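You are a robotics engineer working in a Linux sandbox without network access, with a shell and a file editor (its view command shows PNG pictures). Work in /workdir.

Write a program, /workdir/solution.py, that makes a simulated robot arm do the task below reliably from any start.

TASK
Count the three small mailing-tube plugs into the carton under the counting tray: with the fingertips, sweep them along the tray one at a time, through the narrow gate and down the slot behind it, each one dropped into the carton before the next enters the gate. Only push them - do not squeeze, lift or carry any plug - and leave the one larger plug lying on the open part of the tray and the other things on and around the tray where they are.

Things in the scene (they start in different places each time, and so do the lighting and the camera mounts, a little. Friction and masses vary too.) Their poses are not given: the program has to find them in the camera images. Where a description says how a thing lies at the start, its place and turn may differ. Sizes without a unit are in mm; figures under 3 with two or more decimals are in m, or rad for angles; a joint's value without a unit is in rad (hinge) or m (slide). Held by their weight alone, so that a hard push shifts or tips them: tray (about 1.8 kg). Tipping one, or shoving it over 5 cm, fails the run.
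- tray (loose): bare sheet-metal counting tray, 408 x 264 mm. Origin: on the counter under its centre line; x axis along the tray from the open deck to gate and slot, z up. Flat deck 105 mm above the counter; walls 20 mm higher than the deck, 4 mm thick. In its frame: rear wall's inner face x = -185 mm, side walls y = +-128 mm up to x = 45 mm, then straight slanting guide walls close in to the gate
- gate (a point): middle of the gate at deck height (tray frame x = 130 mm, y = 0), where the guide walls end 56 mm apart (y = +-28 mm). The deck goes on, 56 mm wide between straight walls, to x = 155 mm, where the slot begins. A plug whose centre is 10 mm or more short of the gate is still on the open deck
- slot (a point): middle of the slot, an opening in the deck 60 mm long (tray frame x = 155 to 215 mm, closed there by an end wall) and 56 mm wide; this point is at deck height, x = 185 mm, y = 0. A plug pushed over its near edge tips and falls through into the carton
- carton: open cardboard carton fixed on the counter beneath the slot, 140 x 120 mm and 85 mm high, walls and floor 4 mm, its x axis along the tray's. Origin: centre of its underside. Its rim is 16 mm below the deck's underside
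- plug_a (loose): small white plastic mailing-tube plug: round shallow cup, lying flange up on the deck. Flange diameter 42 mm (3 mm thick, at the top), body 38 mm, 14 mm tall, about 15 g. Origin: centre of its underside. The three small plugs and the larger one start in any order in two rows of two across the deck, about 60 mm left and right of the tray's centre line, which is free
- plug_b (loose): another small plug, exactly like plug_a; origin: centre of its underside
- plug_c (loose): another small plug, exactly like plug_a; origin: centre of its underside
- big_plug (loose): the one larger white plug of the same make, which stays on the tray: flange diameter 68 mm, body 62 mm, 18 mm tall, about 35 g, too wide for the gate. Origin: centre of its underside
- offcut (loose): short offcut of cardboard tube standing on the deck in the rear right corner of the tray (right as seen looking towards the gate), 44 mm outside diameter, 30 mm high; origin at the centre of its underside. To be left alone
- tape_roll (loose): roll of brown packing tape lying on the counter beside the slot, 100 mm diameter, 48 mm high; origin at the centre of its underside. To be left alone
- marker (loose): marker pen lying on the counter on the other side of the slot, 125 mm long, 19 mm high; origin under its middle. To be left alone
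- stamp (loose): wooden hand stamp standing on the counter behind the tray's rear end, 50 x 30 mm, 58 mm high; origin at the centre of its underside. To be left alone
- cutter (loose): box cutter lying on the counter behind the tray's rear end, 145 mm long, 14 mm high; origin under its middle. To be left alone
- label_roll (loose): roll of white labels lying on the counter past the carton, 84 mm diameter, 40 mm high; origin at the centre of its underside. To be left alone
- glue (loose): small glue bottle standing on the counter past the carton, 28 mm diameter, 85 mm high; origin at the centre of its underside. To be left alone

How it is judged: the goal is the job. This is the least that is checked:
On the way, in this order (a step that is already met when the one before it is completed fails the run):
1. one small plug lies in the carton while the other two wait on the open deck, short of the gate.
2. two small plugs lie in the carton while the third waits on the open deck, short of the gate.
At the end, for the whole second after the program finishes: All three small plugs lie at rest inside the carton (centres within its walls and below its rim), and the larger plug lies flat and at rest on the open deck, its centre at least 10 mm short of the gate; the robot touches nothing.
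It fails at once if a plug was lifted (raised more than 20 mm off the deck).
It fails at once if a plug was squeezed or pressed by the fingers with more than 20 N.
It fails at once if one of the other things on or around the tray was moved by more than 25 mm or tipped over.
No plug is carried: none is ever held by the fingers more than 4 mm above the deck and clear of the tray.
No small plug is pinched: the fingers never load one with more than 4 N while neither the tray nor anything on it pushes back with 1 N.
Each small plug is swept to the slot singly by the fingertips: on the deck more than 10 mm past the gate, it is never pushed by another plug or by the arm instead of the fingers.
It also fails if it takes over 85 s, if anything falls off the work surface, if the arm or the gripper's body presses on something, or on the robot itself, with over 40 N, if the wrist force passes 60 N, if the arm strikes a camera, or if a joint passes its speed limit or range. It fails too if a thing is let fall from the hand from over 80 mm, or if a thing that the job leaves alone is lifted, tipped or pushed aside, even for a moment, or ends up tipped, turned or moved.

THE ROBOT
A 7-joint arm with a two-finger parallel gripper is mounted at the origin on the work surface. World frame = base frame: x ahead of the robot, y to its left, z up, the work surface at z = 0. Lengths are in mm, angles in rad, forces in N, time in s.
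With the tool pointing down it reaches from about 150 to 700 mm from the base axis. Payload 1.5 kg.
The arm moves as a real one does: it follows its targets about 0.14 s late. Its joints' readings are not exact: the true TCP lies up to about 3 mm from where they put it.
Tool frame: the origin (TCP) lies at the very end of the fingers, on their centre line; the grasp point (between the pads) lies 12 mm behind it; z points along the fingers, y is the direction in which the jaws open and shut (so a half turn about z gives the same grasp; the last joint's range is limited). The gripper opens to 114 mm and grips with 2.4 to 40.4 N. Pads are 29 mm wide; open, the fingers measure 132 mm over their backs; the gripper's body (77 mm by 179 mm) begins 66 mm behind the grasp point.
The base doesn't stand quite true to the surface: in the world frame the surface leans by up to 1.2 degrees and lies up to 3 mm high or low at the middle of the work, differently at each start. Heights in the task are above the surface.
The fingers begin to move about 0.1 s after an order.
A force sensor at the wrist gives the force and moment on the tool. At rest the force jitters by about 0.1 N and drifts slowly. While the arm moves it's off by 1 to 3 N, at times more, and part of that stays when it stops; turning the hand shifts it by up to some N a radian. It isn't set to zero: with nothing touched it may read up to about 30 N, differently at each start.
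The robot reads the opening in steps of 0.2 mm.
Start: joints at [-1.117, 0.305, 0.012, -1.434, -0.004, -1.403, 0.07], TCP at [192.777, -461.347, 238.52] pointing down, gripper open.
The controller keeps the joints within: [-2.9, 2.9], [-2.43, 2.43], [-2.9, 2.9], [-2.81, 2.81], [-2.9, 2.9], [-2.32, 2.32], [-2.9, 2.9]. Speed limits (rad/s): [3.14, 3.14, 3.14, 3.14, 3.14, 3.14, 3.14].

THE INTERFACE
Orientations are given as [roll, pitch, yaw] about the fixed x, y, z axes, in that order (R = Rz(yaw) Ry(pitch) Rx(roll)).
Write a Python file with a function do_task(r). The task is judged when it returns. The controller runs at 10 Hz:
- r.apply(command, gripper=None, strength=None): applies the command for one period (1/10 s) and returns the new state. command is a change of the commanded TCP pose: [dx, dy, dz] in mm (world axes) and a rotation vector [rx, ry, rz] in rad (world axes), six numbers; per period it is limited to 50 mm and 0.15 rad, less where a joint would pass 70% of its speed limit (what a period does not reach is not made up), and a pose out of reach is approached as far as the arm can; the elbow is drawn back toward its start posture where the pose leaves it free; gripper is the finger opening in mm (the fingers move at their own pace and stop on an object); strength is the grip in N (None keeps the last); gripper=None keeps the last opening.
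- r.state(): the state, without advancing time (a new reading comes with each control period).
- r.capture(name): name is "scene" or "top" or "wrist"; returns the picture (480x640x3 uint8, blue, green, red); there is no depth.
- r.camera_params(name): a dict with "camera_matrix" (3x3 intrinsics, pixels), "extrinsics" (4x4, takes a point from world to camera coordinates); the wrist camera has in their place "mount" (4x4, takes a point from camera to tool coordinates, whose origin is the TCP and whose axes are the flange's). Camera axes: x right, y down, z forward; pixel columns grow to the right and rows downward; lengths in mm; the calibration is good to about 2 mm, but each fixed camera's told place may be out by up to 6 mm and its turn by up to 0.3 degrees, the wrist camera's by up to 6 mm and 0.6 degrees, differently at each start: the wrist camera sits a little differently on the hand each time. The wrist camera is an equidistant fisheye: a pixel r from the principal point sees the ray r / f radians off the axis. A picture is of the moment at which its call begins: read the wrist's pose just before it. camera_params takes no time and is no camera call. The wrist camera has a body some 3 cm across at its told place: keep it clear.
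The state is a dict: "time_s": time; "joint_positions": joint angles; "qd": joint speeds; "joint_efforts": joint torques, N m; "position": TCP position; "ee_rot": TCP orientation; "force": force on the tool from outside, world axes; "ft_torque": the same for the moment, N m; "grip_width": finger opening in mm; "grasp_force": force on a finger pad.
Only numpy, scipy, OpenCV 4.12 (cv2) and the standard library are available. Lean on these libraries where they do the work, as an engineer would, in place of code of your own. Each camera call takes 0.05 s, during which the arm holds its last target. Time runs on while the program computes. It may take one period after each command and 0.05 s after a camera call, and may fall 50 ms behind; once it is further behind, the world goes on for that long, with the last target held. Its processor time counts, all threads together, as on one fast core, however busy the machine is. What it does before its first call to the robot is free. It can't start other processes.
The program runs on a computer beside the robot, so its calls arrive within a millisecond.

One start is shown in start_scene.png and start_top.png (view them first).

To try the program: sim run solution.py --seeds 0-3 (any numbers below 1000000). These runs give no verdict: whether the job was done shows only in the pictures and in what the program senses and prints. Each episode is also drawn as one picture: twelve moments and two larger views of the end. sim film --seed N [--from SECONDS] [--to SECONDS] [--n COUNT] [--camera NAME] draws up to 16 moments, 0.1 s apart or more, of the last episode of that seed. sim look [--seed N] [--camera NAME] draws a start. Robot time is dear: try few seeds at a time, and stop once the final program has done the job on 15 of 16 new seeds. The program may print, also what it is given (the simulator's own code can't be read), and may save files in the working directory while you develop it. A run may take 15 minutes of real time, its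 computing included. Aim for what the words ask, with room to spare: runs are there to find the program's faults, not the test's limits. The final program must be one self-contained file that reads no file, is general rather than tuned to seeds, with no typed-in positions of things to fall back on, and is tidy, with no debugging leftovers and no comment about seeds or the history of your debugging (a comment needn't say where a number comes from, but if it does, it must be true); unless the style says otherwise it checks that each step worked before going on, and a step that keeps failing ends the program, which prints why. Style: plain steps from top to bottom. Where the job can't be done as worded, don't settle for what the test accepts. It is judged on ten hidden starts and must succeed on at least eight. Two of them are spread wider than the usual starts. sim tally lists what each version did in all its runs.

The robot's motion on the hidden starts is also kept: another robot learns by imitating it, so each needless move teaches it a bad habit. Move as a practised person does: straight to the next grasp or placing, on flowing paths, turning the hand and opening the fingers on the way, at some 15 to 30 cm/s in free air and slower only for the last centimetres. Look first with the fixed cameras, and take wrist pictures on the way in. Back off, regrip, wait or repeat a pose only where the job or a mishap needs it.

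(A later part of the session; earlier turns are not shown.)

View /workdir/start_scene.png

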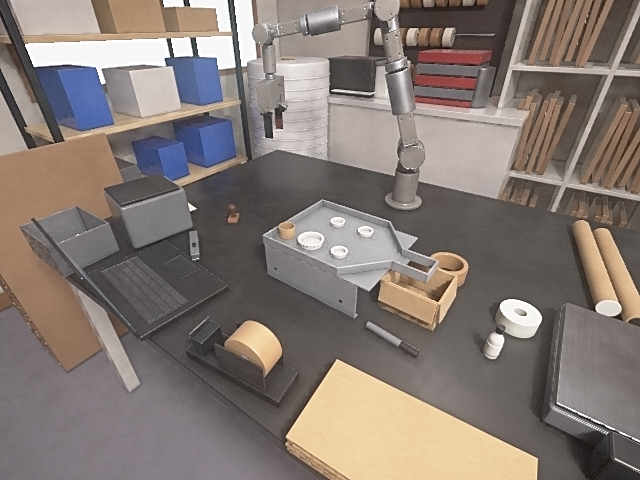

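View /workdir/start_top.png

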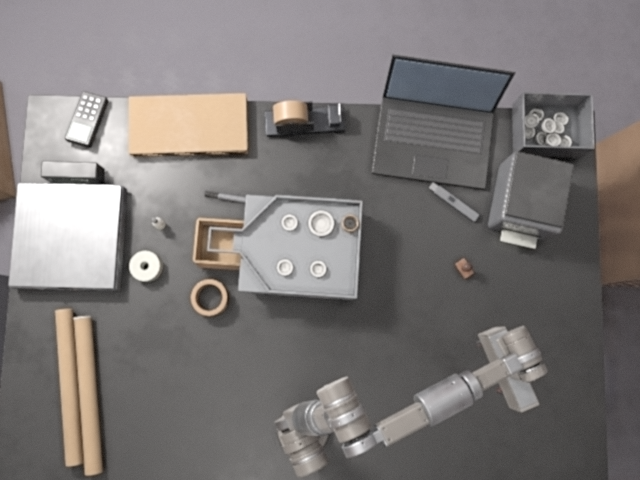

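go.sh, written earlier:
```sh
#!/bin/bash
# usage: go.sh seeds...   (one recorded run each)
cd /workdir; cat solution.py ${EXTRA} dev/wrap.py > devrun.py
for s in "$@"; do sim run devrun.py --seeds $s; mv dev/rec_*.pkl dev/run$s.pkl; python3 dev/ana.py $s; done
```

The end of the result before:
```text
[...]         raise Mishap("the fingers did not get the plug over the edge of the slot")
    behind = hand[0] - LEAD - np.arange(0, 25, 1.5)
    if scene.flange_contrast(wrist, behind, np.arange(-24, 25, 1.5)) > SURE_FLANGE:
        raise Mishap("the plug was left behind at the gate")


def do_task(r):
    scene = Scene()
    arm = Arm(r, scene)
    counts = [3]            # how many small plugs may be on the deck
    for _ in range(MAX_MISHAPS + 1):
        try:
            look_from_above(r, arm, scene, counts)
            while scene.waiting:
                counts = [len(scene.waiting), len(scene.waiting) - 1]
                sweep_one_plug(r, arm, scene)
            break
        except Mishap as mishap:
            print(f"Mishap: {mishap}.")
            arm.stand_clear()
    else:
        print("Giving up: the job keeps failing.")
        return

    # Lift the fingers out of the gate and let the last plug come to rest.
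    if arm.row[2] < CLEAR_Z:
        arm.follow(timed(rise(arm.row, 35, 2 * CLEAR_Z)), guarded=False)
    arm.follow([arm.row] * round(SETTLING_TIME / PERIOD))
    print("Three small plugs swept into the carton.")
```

```bash
cd /workdir && cat solution.py && cat dev/go.sh && cat dev/fin.py
```

```bash
cd /workdir && sim tally | tail -40
```

```text
"""Sweep the three small plugs off the counting tray into the carton, one at a time.

The top camera finds the tray and what lies on it. Wrist pictures taken on the way in
then fix the tray relative to the fingertips. The slightly parted fingers cradle a plug
from behind and steer it along a curve through the gate and over the edge of the slot.

Units are mm, rad, N and s. The deck frame is the tray's frame raised to the deck.
A pose is [x, y, z, roll, pitch, yaw]; a path row is [x, y, z, hand yaw] in the deck frame.
"""
from collections import namedtuple
from itertools import product

import cv2
import numpy as np
from scipy.ndimage import maximum_filter1d
from scipy.optimize import approx_fprime
from scipy.spatial.transform import Rotation
from scipy.special import comb

# The tray and the things on it
DECK_HEIGHT = 105.0
REAR_X, SIDE_Y, BEND_X = -185.0, 128.0, 45.0
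GATE_X, GATE_Y, SLOT_X, END_X = 130.0, 28.0, 155.0, 215.0
CARTON_END_X, CARTON_Y, CARTON_HEIGHT = 255.0, 60.0, 85.0
WALL = 4.0
RIM_Z = 22.3                    # where the cameras see the top edges of the walls
Disc = namedtuple("Disc", "radius height")
SMALL, BIG, OFFCUT = Disc(21.0, 14.0), Disc(34.0, 18.0), Disc(22.0, 30.0)
PLUGS = (SMALL, SMALL, SMALL, BIG)

# Judging pictures
FINGER_FIT, POOR_FIT, GOOD_FIT = 0.4, 0.6, 0.7   # share of a model's edges found in a picture
NO_FLANGE, SURE_FLANGE = 0.12, 0.28              # relative brightness step at a flange's edge

# The fingers as a pusher
OPENING, NARROW_OPENING = 18.0, 6.0     # the narrow one is for landing in a cramped spot
HALF_LENGTH = 14.5              # of the fingertips, along the push
FINGER_THICKNESS = 9.0
LEAD = HALF_LENGTH + np.sqrt(SMALL.radius ** 2 - (OPENING / 2) ** 2)  # TCP to plug centre
RUN_UP = 7.0                    # the fingers come down this far behind a plug
PUSH_Z, CLEAR_Z = 6.8, 33.0     # fingertip height when pushing, and above all on the tray
LINED_UP_X = GATE_X - 10.0      # a plug is on the centre line by here
DROP_X = SLOT_X + 23.0          # and has no deck left under it by here
MIN_CLEARANCE, CRAMPED, GOOD_CLEARANCE = 1.5, 8.0, 11.0

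# The arm
START_TCP = np.array([192.777, -461.347, 238.52])
PERIOD = 0.1
AIR_SPEED, PUSH_SPEED, TURN_SPEED, ACCELERATION = 280.0, 125.0, 1.25, 550.0
WRIST_OFFSET, WRIST_LIMIT = 0.12, 2.75   # last joint = bearing - hand yaw + offset
LOOK_DISTANCES = (170, 60, 12)  # wrist pictures are taken this far from the first descent
FORCE_LIMIT = 8.0
SETTLING_TIME = 1.0
MAX_MISHAPS = 3


class Mishap(Exception):
    """A step did not work; looking again and retrying may cure it."""


# ---------------------------------------------------------------- geometry

def matrix(pose):
    m = np.eye(4)
    m[:3, :3] = Rotation.from_euler("xyz", pose[3:]).as_matrix()
    m[:3, 3] = pose[:3]
    return m


def transform(m, points):
    return points @ m[:3, :3].T + m[:3, 3]


def direction(angle):
    return np.stack([np.cos(angle), np.sin(angle)], -1)


def bezier(controls, count):
    """Points on the Bezier curves whose control points run along the last axis but one."""
    degree = controls.shape[-2] - 1
    k, t = np.arange(degree + 1), np.linspace(0, 1, count)[:, None]
    return (comb(degree, k) * t ** k * (1 - t) ** (degree - k)) @ controls


def mirrored(right_half):
    return np.array(right_half + [(x, -y) for x, y in right_half[::-1]])


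# ---------------------------------------------------------------- edge models
# An edge is a row [point, tangent]; as the camera sees it, the bright side is on its left.

def line_edges(start, end, count):
    start, end = np.array(start, float), np.array(end, float)
    tangent = (end - start) / np.linalg.norm(end - start)
    return np.c_[np.linspace(start, end, count + 2)[1:-1], np.tile(tangent, (count, 1))]


def moved_edges(m, edges):
    return np.c_[transform(m, edges[:, :3]), edges[:, 3:] @ m[:3, :3].T]


def wall_edges():
    slant = 0.46 * WALL     # mitre of the guide walls
    inner = mirrored([(REAR_X, -SIDE_Y), (BEND_X, -SIDE_Y), (GATE_X, -GATE_Y), (END_X, -GATE_Y)])
    outer = inner + mirrored([(-WALL, -WALL), (slant, -WALL), (slant, -WALL), (WALL, -WALL)])
    return np.vstack([line_edges([*a, RIM_Z], [*b, RIM_Z], int(np.linalg.norm(b - a) / 9))
                      for loop in (outer, inner[::-1])
                      for a, b in zip(loop, np.roll(loop, -1, 0))])


def flange_edges(disc, count=28):
    c, s = direction(np.linspace(0, 2 * np.pi, count, endpoint=False)).T
    return np.c_[disc.radius * c, disc.radius * s, np.full(count, disc.height), -s, c, 0 * c]


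def finger_edges(opening):
    """The outline of both open fingers as the wrist camera sees it, in the tool frame."""
    w = opening / 2
    lines = [((13.6, w + 8.6, 0), (14.2, w + 9.8, -60), 14),    # back
             ((13.6, w + 3.0, 0), (13.6, w + 8.6, 0), 3),       # tip
             ((-13, w, -2.4), (13, w, -2.4), 8),                # end of the pad
             ((-13, w, -35), (-13, w, -2.4), 8)]                # far side of the pad
    one = np.vstack([line_edges(*line) for line in lines])
    return np.vstack([one, one * [1, -1, 1, -1, 1, -1]])


TRAY_OUTLINE = mirrored([(REAR_X - WALL, -SIDE_Y - WALL), (GATE_X, -SIDE_Y - WALL),
                         (GATE_X, -GATE_Y - WALL), (END_X + WALL, -GATE_Y - WALL)])
CARTON_OUTLINE = mirrored([(GATE_X, -CARTON_Y), (CARTON_END_X, -CARTON_Y)])
WALL_EDGES = wall_edges()
FLANGE_EDGES = {disc: flange_edges(disc) for disc in (SMALL, BIG)}


# ---------------------------------------------------------------- pictures

class Picture:
    """One camera picture, with the robot's state at that moment and a period earlier."""

    def __init__(self, r, name, earlier=None):
        self.state = r.state()
        self.earlier = earlier or self.state
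        self.colour = r.capture(name)
        self.params = r.camera_params(name)
        self.grey = cv2.GaussianBlur(self.colour[:, :, 1].astype(np.float32), (0, 0), 0.7)

    def whiteness(self):
        return self.colour.min(2)

    def brownness(self):
        return cv2.subtract(self.colour[:, :, 2], self.colour[:, :, 0])

    def project(self, points):
        """Pixels of points given in the camera's frame."""
        k = self.params["camera_matrix"]
        if "mount" in self.params:
            off_axis = np.hypot(points[:, 0], points[:, 1])
            scale = np.arctan2(off_axis, points[:, 2]) / off_axis
        else:
            scale = 1 / points[:, 2]
        return points[:, :2] * scale[:, None] * np.diag(k)[:2] + k[:2, 2]

    def plan_view(self, channel, frame, z, corner, size, step):
        """A fixed camera's picture resampled on the plane at height z of a frame."""
        grid = np.array([[step, 0, corner[0]], [0, step, corner[1]], [0, 0, z], [0, 0, 1]])
        warp = self.params["camera_matrix"] @ (self.params["extrinsics"] @ frame)[:3] @ grid
        return cv2.warpPerspective(channel.astype(np.float32), warp,
                                   (int(size[0] / step), int(size[1] / step)),
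                                   flags=cv2.INTER_LINEAR | cv2.WARP_INVERSE_MAP,
                                   borderMode=cv2.BORDER_REPLICATE)

    def sample(self, pixels):
        return cv2.remap(self.grey, pixels.astype(np.float32), None, cv2.INTER_LINEAR,
                         borderMode=cv2.BORDER_REPLICATE)

    def edge_score(self, pixels, normals):
        """How well each of several placings of a set of edges lies on the picture's edges."""
        contrast = self.sample(pixels - 2 * normals) - self.sample(pixels + 2 * normals)
        return np.clip(contrast, -25, 25).sum(1)

    def find_edges(self, pixels, normals, reach):
        """The strongest bright-to-dark step along each normal, and its contrast."""
        span = np.arange(-reach - 1.5, reach + 1.6, 0.5)
        profile = self.sample(pixels[:, None] + span[:, None] * normals[:, None])
        fall = profile[:, :-4] - profile[:, 4:]
        best = fall[:, 1:-1].argmax(1) + 1
        before, peak, after = (fall[np.arange(len(fall)), best + k] for k in (-1, 0, 1))
        is_peak = (peak > before) & (peak >= after)
        between = 0.25 * (before - after) / np.where(is_peak, before - 2 * peak + after, np.inf)
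        return pixels + (span[best + 2] + between)[:, None] * normals, peak * is_peak


def gradient(image):
    smooth = cv2.GaussianBlur(image, (0, 0), 1.0)
    return np.dstack([cv2.Sobel(smooth, cv2.CV_32F, 1, 0), cv2.Sobel(smooth, cv2.CV_32F, 0, 1)])


def outline_match(view, outlines, step):
    """For each outline of a bright shape, how well it fits about each pixel (at best 1)."""
    slopes = gradient(np.log(view + 20))
    slopes /= np.linalg.norm(slopes, axis=2, keepdims=True) + 0.2
    for outline in outlines:
        half = int(np.abs(outline).max() / step) + 4
        shape = np.zeros((2 * half + 1,) * 2, np.uint8)
        cv2.fillPoly(shape, [np.int32((outline / step + half) * 16)], 255, cv2.LINE_AA, 4)
        template = gradient(shape.astype(np.float32))
        template /= np.linalg.norm(template, axis=2).sum()
        yield sum(cv2.filter2D(slopes[:, :, k], -1, template[:, :, k],
                               borderType=cv2.BORDER_CONSTANT) for k in (0, 1))


def peak(score, corner, step):
    _, value, _, pixel = cv2.minMaxLoc(score)
    return value, np.add(corner, np.multiply(pixel, step))


def match_tray(top, centre, size, step, yaws):
    """Best score and deck pose of the grey tray and its brown carton at each of these yaws."""
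    corner = np.subtract(centre, size / 2)

    def scores_of(outline, channel, z):
        view = top.plan_view(channel, np.eye(4), z, corner, (size, size), step)
        turned = (outline @ direction(np.array([yaw, yaw + np.pi / 2])) for yaw in yaws)
        return np.array(list(outline_match(view, turned, step)))

    maps = scores_of(TRAY_OUTLINE, top.whiteness(), DECK_HEIGHT + 15)
    maps += 0.4 * scores_of(CARTON_OUTLINE, top.brownness(), CARTON_HEIGHT)
    scores, places = zip(*(peak(score, corner, step) for score in maps))
    return np.array(scores), np.array([[*xy, DECK_HEIGHT, 0, 0, yaw] for xy, yaw in zip(places, yaws)])


def tray_guesses(top):
    """Rough poses of the deck frame anywhere within the arm's reach, the likeliest first."""
    scores, poses = match_tray(top, (450, 0), 1000, 10.0, np.radians(np.arange(-180, 180, 6)))
    summits = np.flatnonzero(scores == maximum_filter1d(scores, 7, mode="wrap"))
    for pose in poses[summits[np.argsort(-scores[summits])][:5]]:
        fine_scores, fine = match_tray(top, pose[:2], 560, 4.0, pose[5] + np.radians(np.arange(-6, 7, 2)))
        yield fine[fine_scores.argmax()]


def find_things(top, deck, least):
    """Centres of the small plugs (least are expected for sure), the big plug and the offcut."""
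    step, corner, size = 2.0, (REAR_X, -SIDE_Y), (END_X - REAR_X, 2 * SIDE_Y)
    view = top.plan_view(top.whiteness(), deck, SMALL.height, corner, size, step)
    spots = np.dstack(np.indices(view.shape)[::-1]) * step + corner
    circles = (FLANGE_EDGES[disc][:, :2] for disc in (SMALL, BIG))
    small_score, big_score = outline_match(view, circles, step)

    value, big = peak(big_score * (wall_gap(spots) > BIG.radius - 6), corner, step)
    if value < 0.3:
        raise Mishap("the big plug is not to be seen on the tray")
    free = (wall_gap(spots) > SMALL.radius - 6) & (spots[..., 0] < SLOT_X - 8)
    free &= np.linalg.norm(spots - big, axis=2) > BIG.radius + SMALL.radius - 8
    smalls = []
    for _ in range(3):
        value, centre = peak(small_score * free, corner, step)
        if value > (0.3 if len(smalls) < least else 0.42):
            smalls.append(centre)
            free &= np.linalg.norm(spots - centre, axis=2) > 2 * SMALL.radius - 8

    # The offcut shows its side as well as its rim, so it is matched part of the way up.
    view = top.plan_view(top.brownness(), deck, 0.6 * OFFCUT.height, corner, size, step)
    ring = cv2.circle(np.zeros((27, 27), np.float32), (13, 13), round(OFFCUT.radius / step) - 1, 1, 1)
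    rear_right = (wall_gap(spots) > OFFCUT.radius - 6) & (spots < 0).all(2)
    _, offcut = peak(cv2.filter2D(view, -1, ring) * rear_right, corner, step)
    return smalls, big, offcut


# ---------------------------------------------------------------- where things are

class Scene:
    """Kalman estimate of the deck's pose, the plugs on it and the wrist camera's errors."""

    DECK = slice(0, 6)          # pose of the deck frame
    MOUNT = slice(6, 12)        # error of the wrist camera's told place on the hand
    HAND = slice(12, 15)        # error of the hand's orientation as read
    CENTRES = slice(15, 23)     # the plugs' centres on the deck
    BLUR = slice(23, 25)        # per period's motion: how far bright shapes swell, and trail

    def __init__(self):
        self.x, self.cov = np.zeros(25), np.eye(25)
        self.restart(self.MOUNT, 0, [4, 4, 4, 0.007, 0.007, 0.007])
        self.restart(self.HAND, 0, [0.007] * 3)
        self.restart(self.BLUR, [0.03, 0.1], [0.03, 0.07])
        self.cov[23, 24] = self.cov[24, 23] = 0.85 * 0.03 * 0.07    # both grow with exposure
        self.waiting = []                       # indices of the small plugs still to be pushed
        self.offcut = None
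        self.camera_placed = False
        self.pinned = False                     # has the wrist camera fixed the deck's pose?

    @property
    def deck(self):
        return self.x[self.DECK]

    @property
    def centres(self):
        return self.x[self.CENTRES].reshape(-1, 2)

    @property
    def standing(self):
        """Indices of the plugs that lie where the estimate has them."""
        return self.waiting + [PLUGS.index(BIG)]

    def loosen(self, part, sigmas):
        self.cov[part, part] += np.diag(np.square(sigmas))

    def restart(self, part, values, sigmas):
        self.x[part] = values
        self.cov[part, :] = self.cov[:, part] = 0
        self.loosen(part, sigmas)

    def tool_from_camera(self, x, picture):
        told = picture.params["mount"]
        mount = told @ matrix(np.r_[0, 0, 0, x[self.MOUNT][3:]])
        mount[:3, 3] += x[self.MOUNT][:3]
        return mount

    def camera_from_deck(self, x, picture, state):
        if "extrinsics" in picture.params:
            return picture.params["extrinsics"] @ matrix(x[self.DECK])
        tool = matrix(np.r_[state["position"], state["ee_rot"]])
        tool[:3, :3] = Rotation.from_rotvec(x[self.HAND]).as_matrix() @ tool[:3, :3]
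        return np.linalg.solve(tool @ self.tool_from_camera(x, picture), matrix(x[self.DECK]))

    def in_sight(self, picture, points):
        """Which camera-frame points are in the picture and not hidden by the gripper."""
        pixels = picture.project(points)
        seen = ((pixels > 8) & (pixels < [632, 472])).all(1)
        if "mount" in picture.params:
            mount = self.tool_from_camera(self.x, picture)
            eye, rays = mount[:3, 3], points @ mount[:3, :3].T
            seen &= rays[:, 0] > -0.63 * rays[:, 2]     # beyond this lies the gripper's body
< truncated lines 332-445 >
...1.3, 1.3))
        seen = (wall_gap(outside) > 10) & self.in_sight(wrist, transform(frame, outside))
        flange, deck = (wrist.sample(wrist.project(transform(frame, ring)).reshape(len(centres), -1, 2))
                        for ring in (inside, outside))
        seen = seen.reshape(flange.shape)
        contrast = np.sort(np.where(seen, (flange - deck) / (flange + 10), np.inf), axis=1)
        count = seen.sum(1)
        return contrast[np.arange(len(count)), count // 4][count >= 4].max(initial=0)


# ---------------------------------------------------------------- planning

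Route = namedtuple("Route", "plug opening path cost clearance")


def wall_gap(points):
    """How far points on the deck are inside its walls."""
    x, y = points[..., 0], np.abs(points[..., 1])
    run, rise = GATE_X - BEND_X, SIDE_Y - GATE_Y
    slant = ((GATE_X - x) * rise + (GATE_Y - y) * run) / np.hypot(run, rise)
    return np.minimum(np.minimum(x - REAR_X, SIDE_Y - y), np.maximum(slant, GATE_Y - y))


def candidate_curves(start):
    """Control points of curves that take a plug from start onto the centre line."""
    inward = -1 if start[1] > 0 else 1
    heading, lead_in, advance, swing = np.array(list(product(
        inward * np.radians(np.arange(-44, 97, 4)), (12, 20, 35, 70), (0.05, 0.25),
        inward * np.array([-30, 0, 30, 60, 100])))).T
    end_x = max(LINED_UP_X, start[0] + 15)
    controls = np.zeros((len(heading), 6, 2))
    controls[:, 0] = start
    controls[:, 1] = start + lead_in[:, None] * direction(heading)
    remaining = end_x - controls[:, 1, 0]
    controls[:, 2] = np.c_[controls[:, 1, 0] + advance * remaining, swing]
    controls[:, 3:, 0] = end_x - remaining[:, None] * [0.5, 0.25, 0]
    return controls[remaining > 0]


def pushing_poses(controls, count):
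    """Plug centres, TCP positions and headings along curves, the run-up first."""
    plug = bezier(controls, count)
    velocity = bezier(np.diff(controls, axis=-2), count)
    heading = np.arctan2(velocity[..., 1], velocity[..., 0])
    first = np.r_[0, np.arange(count)]
    plug, heading = plug[..., first, :], heading[..., first]
    behind = np.r_[LEAD + RUN_UP, np.full(count, LEAD)]
    return plug, plug - behind[:, None] * direction(heading), heading


def plan_route(scene, index, hand_yaw, opening):
    """The best way to push one plug, landing with this opening: clear, with little turning."""
    controls = candidate_curves(scene.centres[index])
    plug, tcp, heading = pushing_poses(controls, 22)
    ahead, left = direction(heading), direction(heading + np.pi / 2)
    half_width = np.where(np.arange(heading.shape[1]) < 2, opening, OPENING) / 2 + FINGER_THICKNESS

    gaps = [wall_gap(plug) - SMALL.radius + 5]      # a plug may slide along a wall
    gaps += [wall_gap(tcp + a * HALF_LENGTH * ahead + b * half_width[:, None] * left)
             for a, b in product((-1, 1), repeat=2)]
    others = [(scene.centres[i], PLUGS[i].radius) for i in scene.standing if i != index]
    for centre, radius in others + [(scene.offcut, OFFCUT.radius + 1)]:
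        along = np.abs(((centre - tcp) * ahead).sum(-1)) - HALF_LENGTH
        across = np.abs(((centre - tcp) * left).sum(-1)) - half_width
        gaps.append(np.hypot(along.clip(0), across.clip(0)) - radius)
        gaps.append(np.linalg.norm(centre - plug, axis=-1) - SMALL.radius - radius)
    clearance = np.min(gaps, axis=(0, 2))

    lengths = np.linalg.norm(np.diff(plug[:, 1:], axis=1), axis=-1)
    bending = (np.diff(heading[:, 1:]) ** 2 / lengths).sum(1)
    direct = np.linalg.norm(plug[0, -1] - plug[0, 0])
    cost = 3 * (GOOD_CLEARANCE - clearance).clip(0) ** 2 + 1500 * bending
    cost += (lengths.sum(1) - direct) + 0.25 * direct       # no detours; near plugs first
    cost[clearance < MIN_CLEARANCE] = np.inf

    # Either side of the hand can push, as far as the last joint's range allows.
    world = tcp @ matrix(scene.deck)[:2, :2].T + scene.deck[:2]
    joint = np.arctan2(world[..., 1], world[..., 0]) - scene.deck[5] - heading + WRIST_OFFSET
    half_turns = np.pi * np.arange(-2, 3)[:, None]
    in_range = np.abs(joint - half_turns[..., None]).max(-1) < WRIST_LIMIT
    turn = np.abs(heading[:, 0] + half_turns - hand_yaw)
    cost = np.where(in_range, cost + 25 * turn, np.inf)
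    side, best = np.unravel_index(cost.argmin(), cost.shape)

    _, tcp, heading = pushing_poses(controls[best], 80)
    path = np.c_[tcp, np.full(len(tcp), PUSH_Z), heading + half_turns[side]]
    home_straight = np.linspace(path[-1], [DROP_X - LEAD, *path[-1, 1:]], 30)[1:]
    return Route(index, opening, np.vstack([path, home_straight]), cost[side, best], clearance[best])


def choose_route(scene, hand_yaw):
    """The next plug to push, and how."""
    for opening in (OPENING, NARROW_OPENING):
        routes = [plan_route(scene, i, hand_yaw, opening) for i in scene.waiting]
        route = min(routes, key=lambda route: route.cost)
        if np.isfinite(route.cost) and route.clearance > CRAMPED:
            break
    if np.isinf(route.cost):
        raise Mishap("no plug can be pushed to the gate without touching something else")
    return route


def rise(start, back, height):
    """Up off the deck, drawing back from the slot."""
    return np.linspace(start, [start[0] - back, start[1], height, start[3]], 12)


def flight(start, end):
    """Through the air and onto end from above; from the deck it is a low hop."""
    if start[2] > CLEAR_Z:
        level = start + (end - start) * [1 / 3, 1 / 3, 0, 0]
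        return bezier(np.array([start, level, end + [0, 0, 110, 0], end]), 100)
    up = rise(start, 15, CLEAR_Z)
    controls = np.array([up[-1], 2 * up[-1] - up[0], end + [0, 0, 40, 0], end])
    return np.vstack([up[:-1], bezier(controls, 100)])


def landing(path):
    """Straight down behind the plug, rounding off into the run-up."""
    entry, contact = path[:2]
    corner = np.array([entry + [0, 0, 5, 0], entry, entry + 0.4 * (contact - entry)])
    descent = np.linspace([*entry[:2], CLEAR_Z, entry[3]], corner[0], 12)
    return np.vstack([descent[:-1], bezier(corner, 8)])


def timed(path):
    """One path row per control period, within the speed and acceleration limits."""
    moves = np.diff(path, axis=0)
    strides = moves * [1, 1, 1, 100]        # a radian of turn counts as 100 mm
    lengths = np.linalg.norm(strides, axis=1)
    bend = np.linalg.norm(np.diff(strides / lengths[:, None], axis=0), axis=1) / lengths[1:] + 1e-9
    limit = np.interp(path[1:, 2], [CLEAR_Z, CLEAR_Z + 25], [PUSH_SPEED, AIR_SPEED])
    limit = np.minimum(limit, TURN_SPEED * lengths / (np.abs(moves[:, 3]) + 1e-9))
    speed = np.r_[0, np.minimum(limit[:-1], np.sqrt(ACCELERATION / bend)), 0]
    gain = 2 * ACCELERATION * np.r_[0, np.cumsum(lengths)]
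    forward = np.minimum.accumulate(speed ** 2 - gain) + gain
    backward = np.minimum.accumulate((speed ** 2 + gain)[::-1])[::-1] - gain
    speed = np.sqrt(np.minimum(forward, backward).clip(0))
    times = np.r_[0, np.cumsum(2 * lengths / (speed[:-1] + speed[1:]))]
    ticks = np.linspace(0, times[-1], int(np.ceil(times[-1] / PERIOD)) + 1)[1:]
    return np.stack([np.interp(ticks, times, column) for column in path.T], 1)


# ---------------------------------------------------------------- the arm

class Arm:
    """Steps the hand through path rows, pointing straight at the deck."""

    def __init__(self, r, scene):
        self.r, self.scene = r, scene
        state = r.state()
        # Commands add up from the start pose, which the resting arm misses by a few mm.
        at_start = np.linalg.norm(state["position"] - START_TCP) < 15
        position = START_TCP if at_start else state["position"]
        self.home = self.target = matrix(np.r_[position, 0, 0, state["ee_rot"][2]])
        self.opening = OPENING
        self.usual_force = state["force"]
        self.earlier = state            # the state before the last step
        self.deck = scene.deck.copy()   # eases towards the estimate, so corrections are smooth

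    def row_of(self, pose):
        """The path row of a world pose given as a matrix."""
        position = transform(np.linalg.inv(matrix(self.deck)), pose[:3, 3])
        return np.r_[position, np.arctan2(pose[1, 0], pose[0, 0]) - self.deck[5]]

    @property
    def row(self):
        return self.row_of(self.target)

    def actual_row(self):
        state = self.r.state()
        return self.row_of(matrix(np.r_[state["position"], state["ee_rot"]]))

    def step(self, row):
        """Command one row; return the sudden part of the force on the hand."""
        self.deck += 0.4 * (self.scene.deck - self.deck)
        target = matrix(self.deck) @ matrix(np.r_[row[:3], 0, 0, row[3]])
        turn = Rotation.from_matrix(target[:3, :3] @ self.target[:3, :3].T).as_rotvec()
        self.earlier = self.r.state()
        state = self.r.apply(np.r_[target[:3, 3] - self.target[:3, 3], turn], gripper=self.opening)
        self.target = target
        surprise = state["force"] - self.usual_force
        self.usual_force = self.usual_force + 0.2 * surprise
        return np.linalg.norm(surprise)

    def follow(self, rows, guarded=True):
        for row in rows:
            if self.step(row) > FORCE_LIMIT and guarded and row[2] < CLEAR_Z:
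                self.step(self.actual_row())
                raise Mishap("the fingers ran into something")

    def stand_clear(self):
        """Go back to the start pose, out of the top camera's way."""
        home, row = self.row_of(self.home), self.row
        if np.linalg.norm(home - row) > 1:
            up = rise(row, 0, max(row[2] + 5, CLEAR_Z))
            away = flight(home, up[-1])[::-1]
            self.follow(timed(np.vstack([up[:-1], away])), guarded=False)
            self.follow([home] * 3)


# ---------------------------------------------------------------- the job

def look_from_above(r, arm, scene, counts):
    """Find everything with the top camera, expecting one of these numbers of small plugs."""
    if not scene.camera_placed:
        scene.place_camera(Picture(r, "wrist"))
    scene.survey(Picture(r, "top"), min(counts))
    arm.deck = scene.deck.copy()
    if len(scene.waiting) not in counts:
        raise Mishap(f"the top camera sees {len(scene.waiting)} small plugs on the deck")


def fly_in_looking(r, arm, scene, rows):
    """Follow rows through the air, fixing the tray with wrist pictures on the way."""
    to_go = np.linalg.norm(rows[:, :3] - rows[-1, :3], axis=1)
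    *legs, last_leg = np.split(rows, [np.count_nonzero(to_go > mm) for mm in LOOK_DISTANCES])
    for leg in legs:
        arm.follow(leg)
        scene.pinned = scene.refine(Picture(r, "wrist", arm.earlier))
    if not scene.pinned:
        raise Mishap("the wrist camera cannot make out the tray")
    arm.follow(last_leg)


def sweep_one_plug(r, arm, scene):
    """One flowing move: over to the next plug, down behind it and on to the slot."""
    route = choose_route(scene, arm.row[3])
    down = landing(route.path)
    rows = timed(np.vstack([flight(arm.row, down[0])[:-1], down, route.path[1:]]))
    over_plug = np.flatnonzero(rows[:, 2] > CLEAR_Z)[-1] + 1
    in_contact = np.flatnonzero(rows[:, 2] > PUSH_Z + 0.5)[-1] + 4
    near_gate = in_contact + max(3, np.count_nonzero(rows[in_contact:, 0] + LEAD < GATE_X - 25))

    # Fly to the plug.
    arm.opening = route.opening
    if scene.pinned:
        arm.follow(rows[:over_plug])
    else:
        fly_in_looking(r, arm, scene, rows[:over_plug])

    # Come down behind it and steer it towards the gate, where it must still be at the fingers.
    scene.waiting.remove(route.plug)
    arm.follow(rows[over_plug:in_contact])
    arm.opening = OPENING
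    arm.follow(rows[in_contact:near_gate])
    hand, wrist = arm.actual_row(), Picture(r, "wrist", arm.earlier)
    scene.refine(wrist)
    x, y = hand[:2] + LEAD * direction(hand[3] - route.path[-1, 3])
    contrast = scene.flange_contrast(wrist, x + np.arange(-6, 9), y + np.arange(-3, 4))
    if x < GATE_X and contrast < NO_FLANGE:
        raise Mishap("the plug slipped away from the fingers")

    # Push it through the gate: the fingers must get to the slot, low, with no plug left behind.
    arm.follow(rows[near_gate:])
    hand, wrist = arm.actual_row(), Picture(r, "wrist")
    if hand[0] + LEAD < SLOT_X + 8 or hand[2] > SMALL.height - 1:
        raise Mishap("the fingers did not get the plug over the edge of the slot")
    behind = hand[0] - LEAD - np.arange(0, 25, 1.5)
    if scene.flange_contrast(wrist, behind, np.arange(-24, 25, 1.5)) > SURE_FLANGE:
        raise Mishap("the plug was left behind at the gate")


def do_task(r):
    scene = Scene()
    arm = Arm(r, scene)
    counts = [3]            # how many small plugs may be on the deck
    for _ in range(MAX_MISHAPS + 1):
        try:
            look_from_above(r, arm, scene, counts)
            while scene.waiting:
                counts = [len(scene.waiting), len(scene.waiting) - 1]
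                sweep_one_plug(r, arm, scene)
            break
        except Mishap as mishap:
            print(f"Mishap: {mishap}.")
            arm.stand_clear()
    else:
        print("Giving up: the job keeps failing.")
        return

    # Lift the fingers out of the gate and let the last plug come to rest.
    if arm.row[2] < CLEAR_Z:
        arm.follow(timed(rise(arm.row, 35, 2 * CLEAR_Z)), guarded=False)
    arm.follow([arm.row] * round(SETTLING_TIME / PERIOD))
    print("Three small plugs swept into the carton.")
#!/bin/bash
# usage: go.sh seeds...   (one recorded run each)
cd /workdir; cat solution.py ${EXTRA} dev/wrap.py > devrun.py
for s in "$@"; do sim run devrun.py --seeds $s; mv dev/rec_*.pkl dev/run$s.pkl; python3 dev/ana.py $s; done
import sys,pickle,cv2,numpy as np
sys.path.insert(0,'.')
import solution as S
np.set_printoptions(suppress=True,precision=1,linewidth=200)
ims=[]
for name in sys.argv[1:]:
  D=pickle.load(open('dev/run%s.pkl'%name,'rb'))
  class R:
    def __init__(s,im,st):s.im=im;s.st=st
    def state(s):return s.st
    def capture(s,n):return s.im
    def camera_params(s,n):return D['par'][n]
  sc=[];V=[]
  for k in(1,-3):
    n,s,im=D['pics'][k];p=S.Picture(R(im,s),n);c=S.Scene();c.survey(p,3 if k==1 else 0);sc.append(c)
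    V.append(np.dstack([p.plan_view(im[:,:,j],S.matrix(sc[0].deck),14,(-270,-200),(640,400),1.35) for j in range(3)]))
  w=lambda c,q:S.transform(S.matrix(c.deck),np.r_[q,0])[:2]
  a,b=D['still'];mv=[int((cv2.GaussianBlur(np.abs(u.astype(np.float32)-v).mean(2),(0,0),1.5)>30).sum()) for u,v in zip(a,b)]
  print(name,'left',len(sc[1].waiting),'tray',sc[1].deck[:2]-sc[0].deck[:2],'big',w(sc[1],sc[1].centres[3])-w(sc[0],sc[0].centres[3]),'offcut',sc[1].offcut-sc[0].offcut,'moving px',mv)
  v=np.uint8(np.hstack(V));cv2.putText(v,name,(5,22),0,.8,(0,255,255),2);ims.append(v)
if len(ims)%2: ims.append(0*ims[0])
cv2.imwrite('a.png',np.vstack([np.hstack(ims[i:i+2]) for i in range(0,len(ims),2)]))
```

```text
versions 1-1: 1 runs
version 2, probe.py: 1 runs, on seeds 0; peak wrist force 6 N, highest fall 0 mm, largest shift of a thing to be left alone 0 mm
version 3, probe.py: 1 runs, on seeds 9; peak wrist force 3 N, highest fall 0 mm, largest shift of a thing to be left alone 0 mm
version 4, devrun.py: 1 runs, on seeds 0; peak wrist force 3 N, highest fall 57 mm, largest shift of a thing to be left alone 0 mm
version 5, devrun.py: 3 runs, on seeds 0,3-4; peak wrist force 1 N, highest fall 0 mm, largest shift of a thing to be left alone 0 mm
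version 6, devrun.py: 1 runs, on seeds 0; peak wrist force 3 N, highest fall 57 mm, largest shift of a thing to be left alone 0 mm
version 7, devrun.py: 3 runs, on seeds 1,3-4; peak wrist force 3 N, highest fall 70 mm, largest shift of a thing to be left alone 0 mm
version 8, devrun.py: 4 runs, on seeds 10-13; peak wrist force 3 N, highest fall 57 mm, largest shift of a thing to be left alone 0 mm
version 9, devrun.py: 4 runs, on seeds 11,13-15; peak wrist force 7 N, highest fall 72 mm, largest shift of a thing to be left alone 0 mm
version 10, devrun.py: 1 runs, on seeds 16; peak wrist force 10 N, highest fall 71 mm, largest shift of a thing to be left alone 0 mm
version 11, devrun.py: 10 runs, on seeds 101-110; peak wrist force 4 N, highest fall 75 mm, largest shift of a thing to be left alone 0 mm
version 12, devrun.py: 3 runs, on seeds 200-201,231; peak wrist force 2 N, highest fall 59 mm, largest shift of a thing to be left alone 0 mm
version 13, devrun.py: 2 runs, on seeds 200-201; peak wrist force 2 N, highest fall 59 mm, largest shift of a thing to be left alone 0 mm
The program as it stands hasn't run.
```

```bash
cd /workdir && sim --help 2>&1 | head -40; sim tally --help 2>&1 | head -20; ls dev | head -100; cat dev/wrap.py; cat dev/ana.py
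```

```bash
cd /workdir && sed -n 328,448p solution.py; python3 -c "import mujoco" 2>&1
```

```text
usage: sim [-h] {run,look,film,tally} ...

positional arguments:
  {run,look,film,tally}

options:
  -h, --help            show this help message and exit
usage: sim tally [-h] [program]

positional arguments:
  program

options:
  -h, --help  show this help message and exit
ana.py
ba.py
ba2.py
coarse.py
d0.pkl
edit.py
fault.py
fin.py
fing.py
fing2.py
go.sh
lag.py
looks
mc.py
ov.py
p0.pkl
res.py
rt.py
run0.pkl
run0b.pkl
run1.pkl
run10.pkl
run101.pkl
run102.pkl
run103.pkl
run104.pkl
run105.pkl
run106.pkl
run107.pkl
run108.pkl
run109.pkl
run11.pkl
run110.pkl
run12.pkl
run13.pkl
run14.pkl
run15.pkl
run16.pkl
run200.pkl
run201.pkl
run231.pkl
run3.pkl
run4.pkl
t1.py
t10.py
t2.py
t3.py
t4.py
t5.py
t6.py
t7.py
t8.py
t9.py
tr.py
v2.py
wrap.py
x0.pkl
x1.pkl

import pickle as _pk, time as _tm
_task=do_task;TRUTH=False
class _Rec:
    def __init__(s,r): s.r=r;s.log=[];s.pics=[];s.par={n:r.camera_params(n) for n in('top','scene','wrist')};s.fits=[];s.routes=[]
    def state(s): return s.r.state()
    def camera_params(s,n): return s.r.camera_params(n)
    def capture(s,n):
        st=s.r.state();im=s.r.capture(n);s.pics.append((n,st,im));return im
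    def apply(s,c,**k):
        st=s.r.apply(c,**k);s.log.append((np.array(c),st));return st
def do_task(r):
    R=_Rec(r);f=Scene.fit;cr=choose_route;G=globals()
    def fit(self,p,m,*a,**k):
        v=f(self,p,m,*a,**k);R.fits.append((p.state['time_s'],float(v),len(m(self.x,p.state)),self.x.copy()));return v
    def choose(*a):
        v=cr(*a);R.routes.append(((v.plug,v.path,v.clearance,v.opening),a[0].centres.copy(),a[0].offcut));return v
    pe=Scene.flange_contrast;R.ev=[]
    def ev(self,*a):
        v=pe(self,*a);R.ev.append(v);return v
    Scene.flange_contrast=ev;Scene.fit=fit;G['choose_route']=choose
    try: _task(R)
    finally:
        Scene.fit=f;Scene.flange_contrast=pe;G['choose_route']=cr
        end=r.state()['time_s']
        a=[r.capture(n) for n in('scene','wrist')]
        for _ in range(8): r.apply(np.zeros(6))
        b=[r.capture(n) for n in('scene','wrist')]
        truth=dict(pics=[],touch=[]);T=matrix(R.fits[-1][3][:6])
        def go(p,n,hold):
            d=np.r_[transform(T,np.array(p,float))-r.state()['position'],0,0,0]
            for u in np.diff(.5-.5*np.cos(np.linspace(0,np.pi,n))): r.apply(d*u)
            for _ in range(hold): r.apply(np.zeros(6))
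        if TRUTH:
            side=np.cos(r.state()['ee_rot'][2]-R.fits[-1][3][5])
            go([-60*side-10,0,120],12,6);truth['pics'].append((r.state(),r.capture('wrist')))
            for x in(-60,110):
                go([x,0,30],10,2);go([x,0,6],6,4);f0=r.state()['force'][2]
                for _ in range(40):
                    st=r.apply([0,0,-.6,0,0,0])
                    if st['force'][2]-f0>2.5: break
                truth['touch'].append(st);go([x,0,45],5,2)
            go([110,0,80],5,2)
        d=np.r_[START_TCP+[150,150,0]-r.state()['position'],0,0,0]
        for u in np.diff(.5-.5*np.cos(np.linspace(0,np.pi,25))): r.apply(d*u)
        r.apply(np.zeros(6))
        for n in('top','scene','wrist'):R.capture(n)
        _pk.dump(dict(log=R.log,pics=R.pics,par=R.par,fits=R.fits,routes=R.routes,end=end,truth=truth,still=(a,b),ev=R.ev),open('dev/rec_%d.pkl'%int(_tm.time()*1000),'wb'))
import sys,pickle,numpy as np
sys.path.insert(0,'.')
import solution as S
np.set_printoptions(suppress=True,precision=1,linewidth=220)
for seed in sys.argv[1:]:
    D=pickle.load(open('dev/run%s.pkl'%seed,'rb'))
    deck=D['fits'][-1][3][:6];Ti=np.linalg.inv(S.matrix(deck))
    P=S.transform(Ti,np.array([s['position'] for _,s in D['log']]));t=np.array([s['time_s'] for _,s in D['log']]);F=np.array([s['force'] for _,s in D['log']]);Q=np.array([s['joint_positions'] for _,s in D['log']])
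    print('  deck',deck[:3],np.degrees(deck[3:]),'mount',D['fits'][-1][3][6:9],'first move %.2f end %.1f'%(t[0],D['end']),'q7 %.2f %.2f'%(Q[:,6].min(),Q[:,6].max()),'max gap %.2f'%np.diff(t).max())
    print('  fits',' '.join('%.1f:%.2f/%d'%f[:3] for f in D['fits']))
    print('  deck drift',' '.join(str(S.transform(Ti@S.matrix(f[3][:6]),np.array([60.,0,0]))-[60,0,0]) for f in D['fits'][3:]),'evid',[round(float(e),2) for e in D['ev']])
    low=P[:,2]<11.5;ed=np.flatnonzero(np.diff(np.r_[0,low,0]))
    for k,(a,b) in enumerate(ed.reshape(-1,2)):
        g=P[a:b][P[a:b,0]>110];rt=D['routes'][min(k,len(D['routes'])-1)][0]
        dev=np.linalg.norm(P[a:b,None,:2]-np.concatenate([np.linspace(u,v,6) for u,v in zip(rt[1][:-1,:2],rt[1][1:,:2])]),axis=2).min(1)
        a0=a-np.argmax(P[a::-1,2]>31)+1;land=np.linalg.norm(P[a0:a,:2]-rt[1][0,:2],axis=1)
        zc=np.interp(5,np.linalg.norm(P[a-1:a+6,:2]-rt[1][0,:2],axis=1),P[a-1:a+6,2])
        print('  land',land,'zc %.1f'%zc,end='')
        print('  push t %.1f-%.1f z %.1f..%.1f gate|y| %.1f xend %.1f dF %.1f pathdev %.1f clear %.1f yaw0 %.0f'%(t[a],t[b-1],P[a:b,2].min(),P[a+3:max(b-2,a+4),2].max(),abs(g[:,1]).max() if len(g) else -1,P[a:b,0].max(),np.linalg.norm(F[a:b]-F[a-4],axis=1).max(),dev.max(),rt[2],np.degrees(rt[1][0,3])))
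    # least clearance of the measured fingers from things they should not touch
    Y=np.unwrap([s['ee_rot'][2] for _,s in D['log']])-deck[5];tt=np.arange(t[0],t[-1],.02)
    Pi=np.c_[[np.interp(tt,t,P[:,k]) for k in range(3)]].T;Yi=np.interp(tt,t,Y);cen=D['fits'][-1][3][15:].reshape(-1,2);off=D['routes'][0][2]
    HW=np.interp(tt,t,[s['grip_width'] for _,s in D['log']])/2+9
    a_,l_=S.direction(Yi),S.direction(Yi+np.pi/2)
    def gap(c,r,h):
        d=c-Pi[:,:2];g=np.hypot((abs((d*a_).sum(1))-14.5).clip(0),(abs((d*l_).sum(1))-HW).clip(0))-r
        return np.where(Pi[:,2]>h,np.hypot(g.clip(0),Pi[:,2]-h),g)
    wl=np.min([S.wall_gap(Pi[:,:2]+u*14.5*a_+v*HW[:,None]*l_) for u in(1,-1) for v in(1,-1)],0)[Pi[:,2]<23].min()
    out=[]
    for k,(a,b) in enumerate(ed.reshape(-1,2)[:3]):
        m=(tt<t[a]+.1)&((Pi[:,2]>12)|(tt<t[a]-.5));out.append(gap(cen[D['routes'][k][0][0]],21,14)[m].min())
    print('  CLEAR big %.1f offcut %.1f wall %.1f small-before-landing'%(gap(cen[3],34,18).min(),gap(off,22,30).min(),wl),np.array(out),'open',[r[0][3] for r in D['routes']])
```

```text
        if "mount" in picture.params:
            mount = self.tool_from_camera(self.x, picture)
            eye, rays = mount[:3, 3], points @ mount[:3, :3].T
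            seen &= rays[:, 0] > -0.63 * rays[:, 2]     # beyond this lies the gripper's body
            w = picture.state["grip_width"] / 2
            for side in (-1, 1):                        # a box around each finger
                box = np.array([[-17, side * (w - 2), -95], [17, side * (w + 13), 2]])
                crossings = (box[:, None] - eye) / rays
                seen &= crossings.min(0).max(1) > crossings.max(0).min(1)
        return seen

    def tray_model(self, picture, plugs):
        """The visible wall and flange edges, as a function of the estimate and robot state."""
        def edges(x, state):
            centres = np.pad(x[self.CENTRES].reshape(-1, 2), ((0, 0), (0, 4)))
            rows = np.vstack([WALL_EDGES] + [FLANGE_EDGES[PLUGS[i]] + centres[i] for i in plugs])
            return moved_edges(self.camera_from_deck(x, picture, state), rows)

        seen = self.in_sight(picture, edges(self.x, picture.state)[:, :3])
        return lambda x, state: edges(x, state)[seen]

    def finger_model(self, picture):
        rows = finger_edges(picture.state["grip_width"])
        return lambda x, state: moved_edges(np.linalg.inv(self.tool_from_camera(x, picture)), rows)

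    def fit(self, picture, model, reaches, tolerance, enough, search=(0, 0, 0), part=DECK):
        """Return the share of a model's edges that fit; if enough do, update the estimate.

        The position in that part of the estimate is first tried over +-search mm. Each edge
        is then sought within each reach in turn; reaches and tolerance are in pixels.
        """
        def pixels_of(x, state=picture.state):
            return picture.project(model(x, state)[:, :3])

        edges, pixels = model(self.x, picture.state), pixels_of(self.x)
        if len(edges) < 50:
            return 0.0
        along = picture.project(edges[:, :3] + edges[:, 3:]) - pixels
        normals = along[:, ::-1] * [-1, 1] / np.linalg.norm(along, axis=1, keepdims=True)

        motion = pixels - pixels_of(self.x, picture.earlier)
        smear = np.abs((motion * normals).sum(1))
        tolerance = tolerance + 0.04 * smear

        def predicted(x):
            swell, trail = x[self.BLUR]
            return pixels_of(x) + swell * smear[:, None] * normals - trail * motion

        axes = np.eye(len(self.x))[part][:3]
        slopes = np.array([pixels_of(self.x + axis) - pixels for axis in axes])
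        spans = [np.linspace(-s, s, 2 * round(s / step) + 1) for s, step in zip(search, (2, 2, 4))]
        shifts = np.array(list(product(*spans)))
        scores = picture.edge_score(predicted(self.x) + np.tensordot(shifts, slopes, 1), normals)
        x = self.x + shifts[scores.argmax()] @ axes

        jacobian = approx_fprime(x, lambda x: (predicted(x) * normals).sum(1), 1e-5)
        prior = np.linalg.inv(self.cov)
        for reach in reaches:
            pixels = predicted(x)
            found, contrast = picture.find_edges(pixels, normals, reach)
            error = ((found - pixels) * normals).sum(1)
            wanted = error + jacobian @ (x - self.x)
            for scale in np.linspace(reach, tolerance, 5):
                weights = (contrast > 5) / (2 * tolerance * (1 + (error / scale) ** 2)) ** 2
                information = prior + jacobian.T @ (weights[:, None] * jacobian)
                change = np.linalg.solve(information, jacobian.T @ (weights * wanted))
                error = wanted - jacobian @ change
            x = self.x + change
        share = np.mean((contrast > 5) & (np.abs(error) < 2 * tolerance))
        if share >= enough:
            self.x, self.cov = x, np.linalg.inv(information)
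        return share

    def try_tray(self, top, guess):
        """Fit the tray's walls from a rough pose; return the share of their edges that fit."""
        self.restart(self.DECK, guess, [6, 6, 2, 0.005, 0.005, 0.03])
        return self.fit(top, self.tray_model(top, []), reaches=(4, 3), tolerance=1.5, enough=0)

    def survey(self, top, least):
        """Find the tray and what lies on it, afresh, in the top camera's picture."""
        self.pinned = False
        self.restart(self.CENTRES, 0, [2] * 8)
        tried = {}
        for guess in tray_guesses(top):
            tried[self.try_tray(top, guess)] = guess
            if max(tried) > GOOD_FIT:
                break
        if self.try_tray(top, tried[max(tried)]) < POOR_FIT:
            raise Mishap("the top camera cannot make out the tray")
        smalls, big, self.offcut = find_things(top, matrix(self.deck), least)
        self.waiting = list(range(len(smalls)))
        self.centres[self.standing] = smalls + [big]
        self.fit(top, self.tray_model(top, self.standing), reaches=(2,), tolerance=1.5, enough=POOR_FIT)
        self.loosen(self.DECK, [10, 10, 5, 0.015, 0.015, 0.01])   # the top camera's own error
        self.loosen(self.CENTRES, [0.7] * 8)

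    def place_camera(self, wrist):
        """Find the wrist camera's true place on the hand from the outline of the fingers."""
        share = self.fit(wrist, self.finger_model(wrist), reaches=(5, 3, 2), tolerance=0.5,
                         enough=FINGER_FIT, search=(10, 10, 8), part=self.MOUNT)
        if share < FINGER_FIT:
            raise Mishap("the wrist camera cannot make out the fingers")
        self.camera_placed = True

    def refine(self, wrist):
        """Correct the estimate with a wrist picture of the tray; say whether it fitted."""
        self.loosen(self.DECK, [0.8, 0.8, 0.4, 0.001, 0.001, 0.001])
        share = self.fit(wrist, self.tray_model(wrist, self.standing), reaches=(5, 4, 3), tolerance=1.0,
                         enough=GOOD_FIT, search=(4, 4, 4) if self.pinned else (24, 24, 8))
        return share >= GOOD_FIT

    def flange_contrast(self, wrist, xs, ys):
        """How sharply a small flange stands out from the deck, at the best of these centres."""
        centres = np.array(list(product(xs, ys, [SMALL.height])))
        outward = np.pad(direction(np.linspace(0, 2 * np.pi, 56, endpoint=False)), ((0, 0), (0, 1)))
        frame = self.camera_from_deck(self.x, wrist, wrist.state)
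        inside, outside = ((centres[:, None] + (SMALL.radius + side) * outward).reshape(-1, 3)
                           for side in (-1.3, 1.3))
        seen = (wall_gap(outside) > 10) & self.in_sight(wrist, transform(frame, outside))
        flange, deck = (wrist.sample(wrist.project(transform(frame, ring)).reshape(len(centres), -1, 2))
                        for ring in (inside, outside))
```

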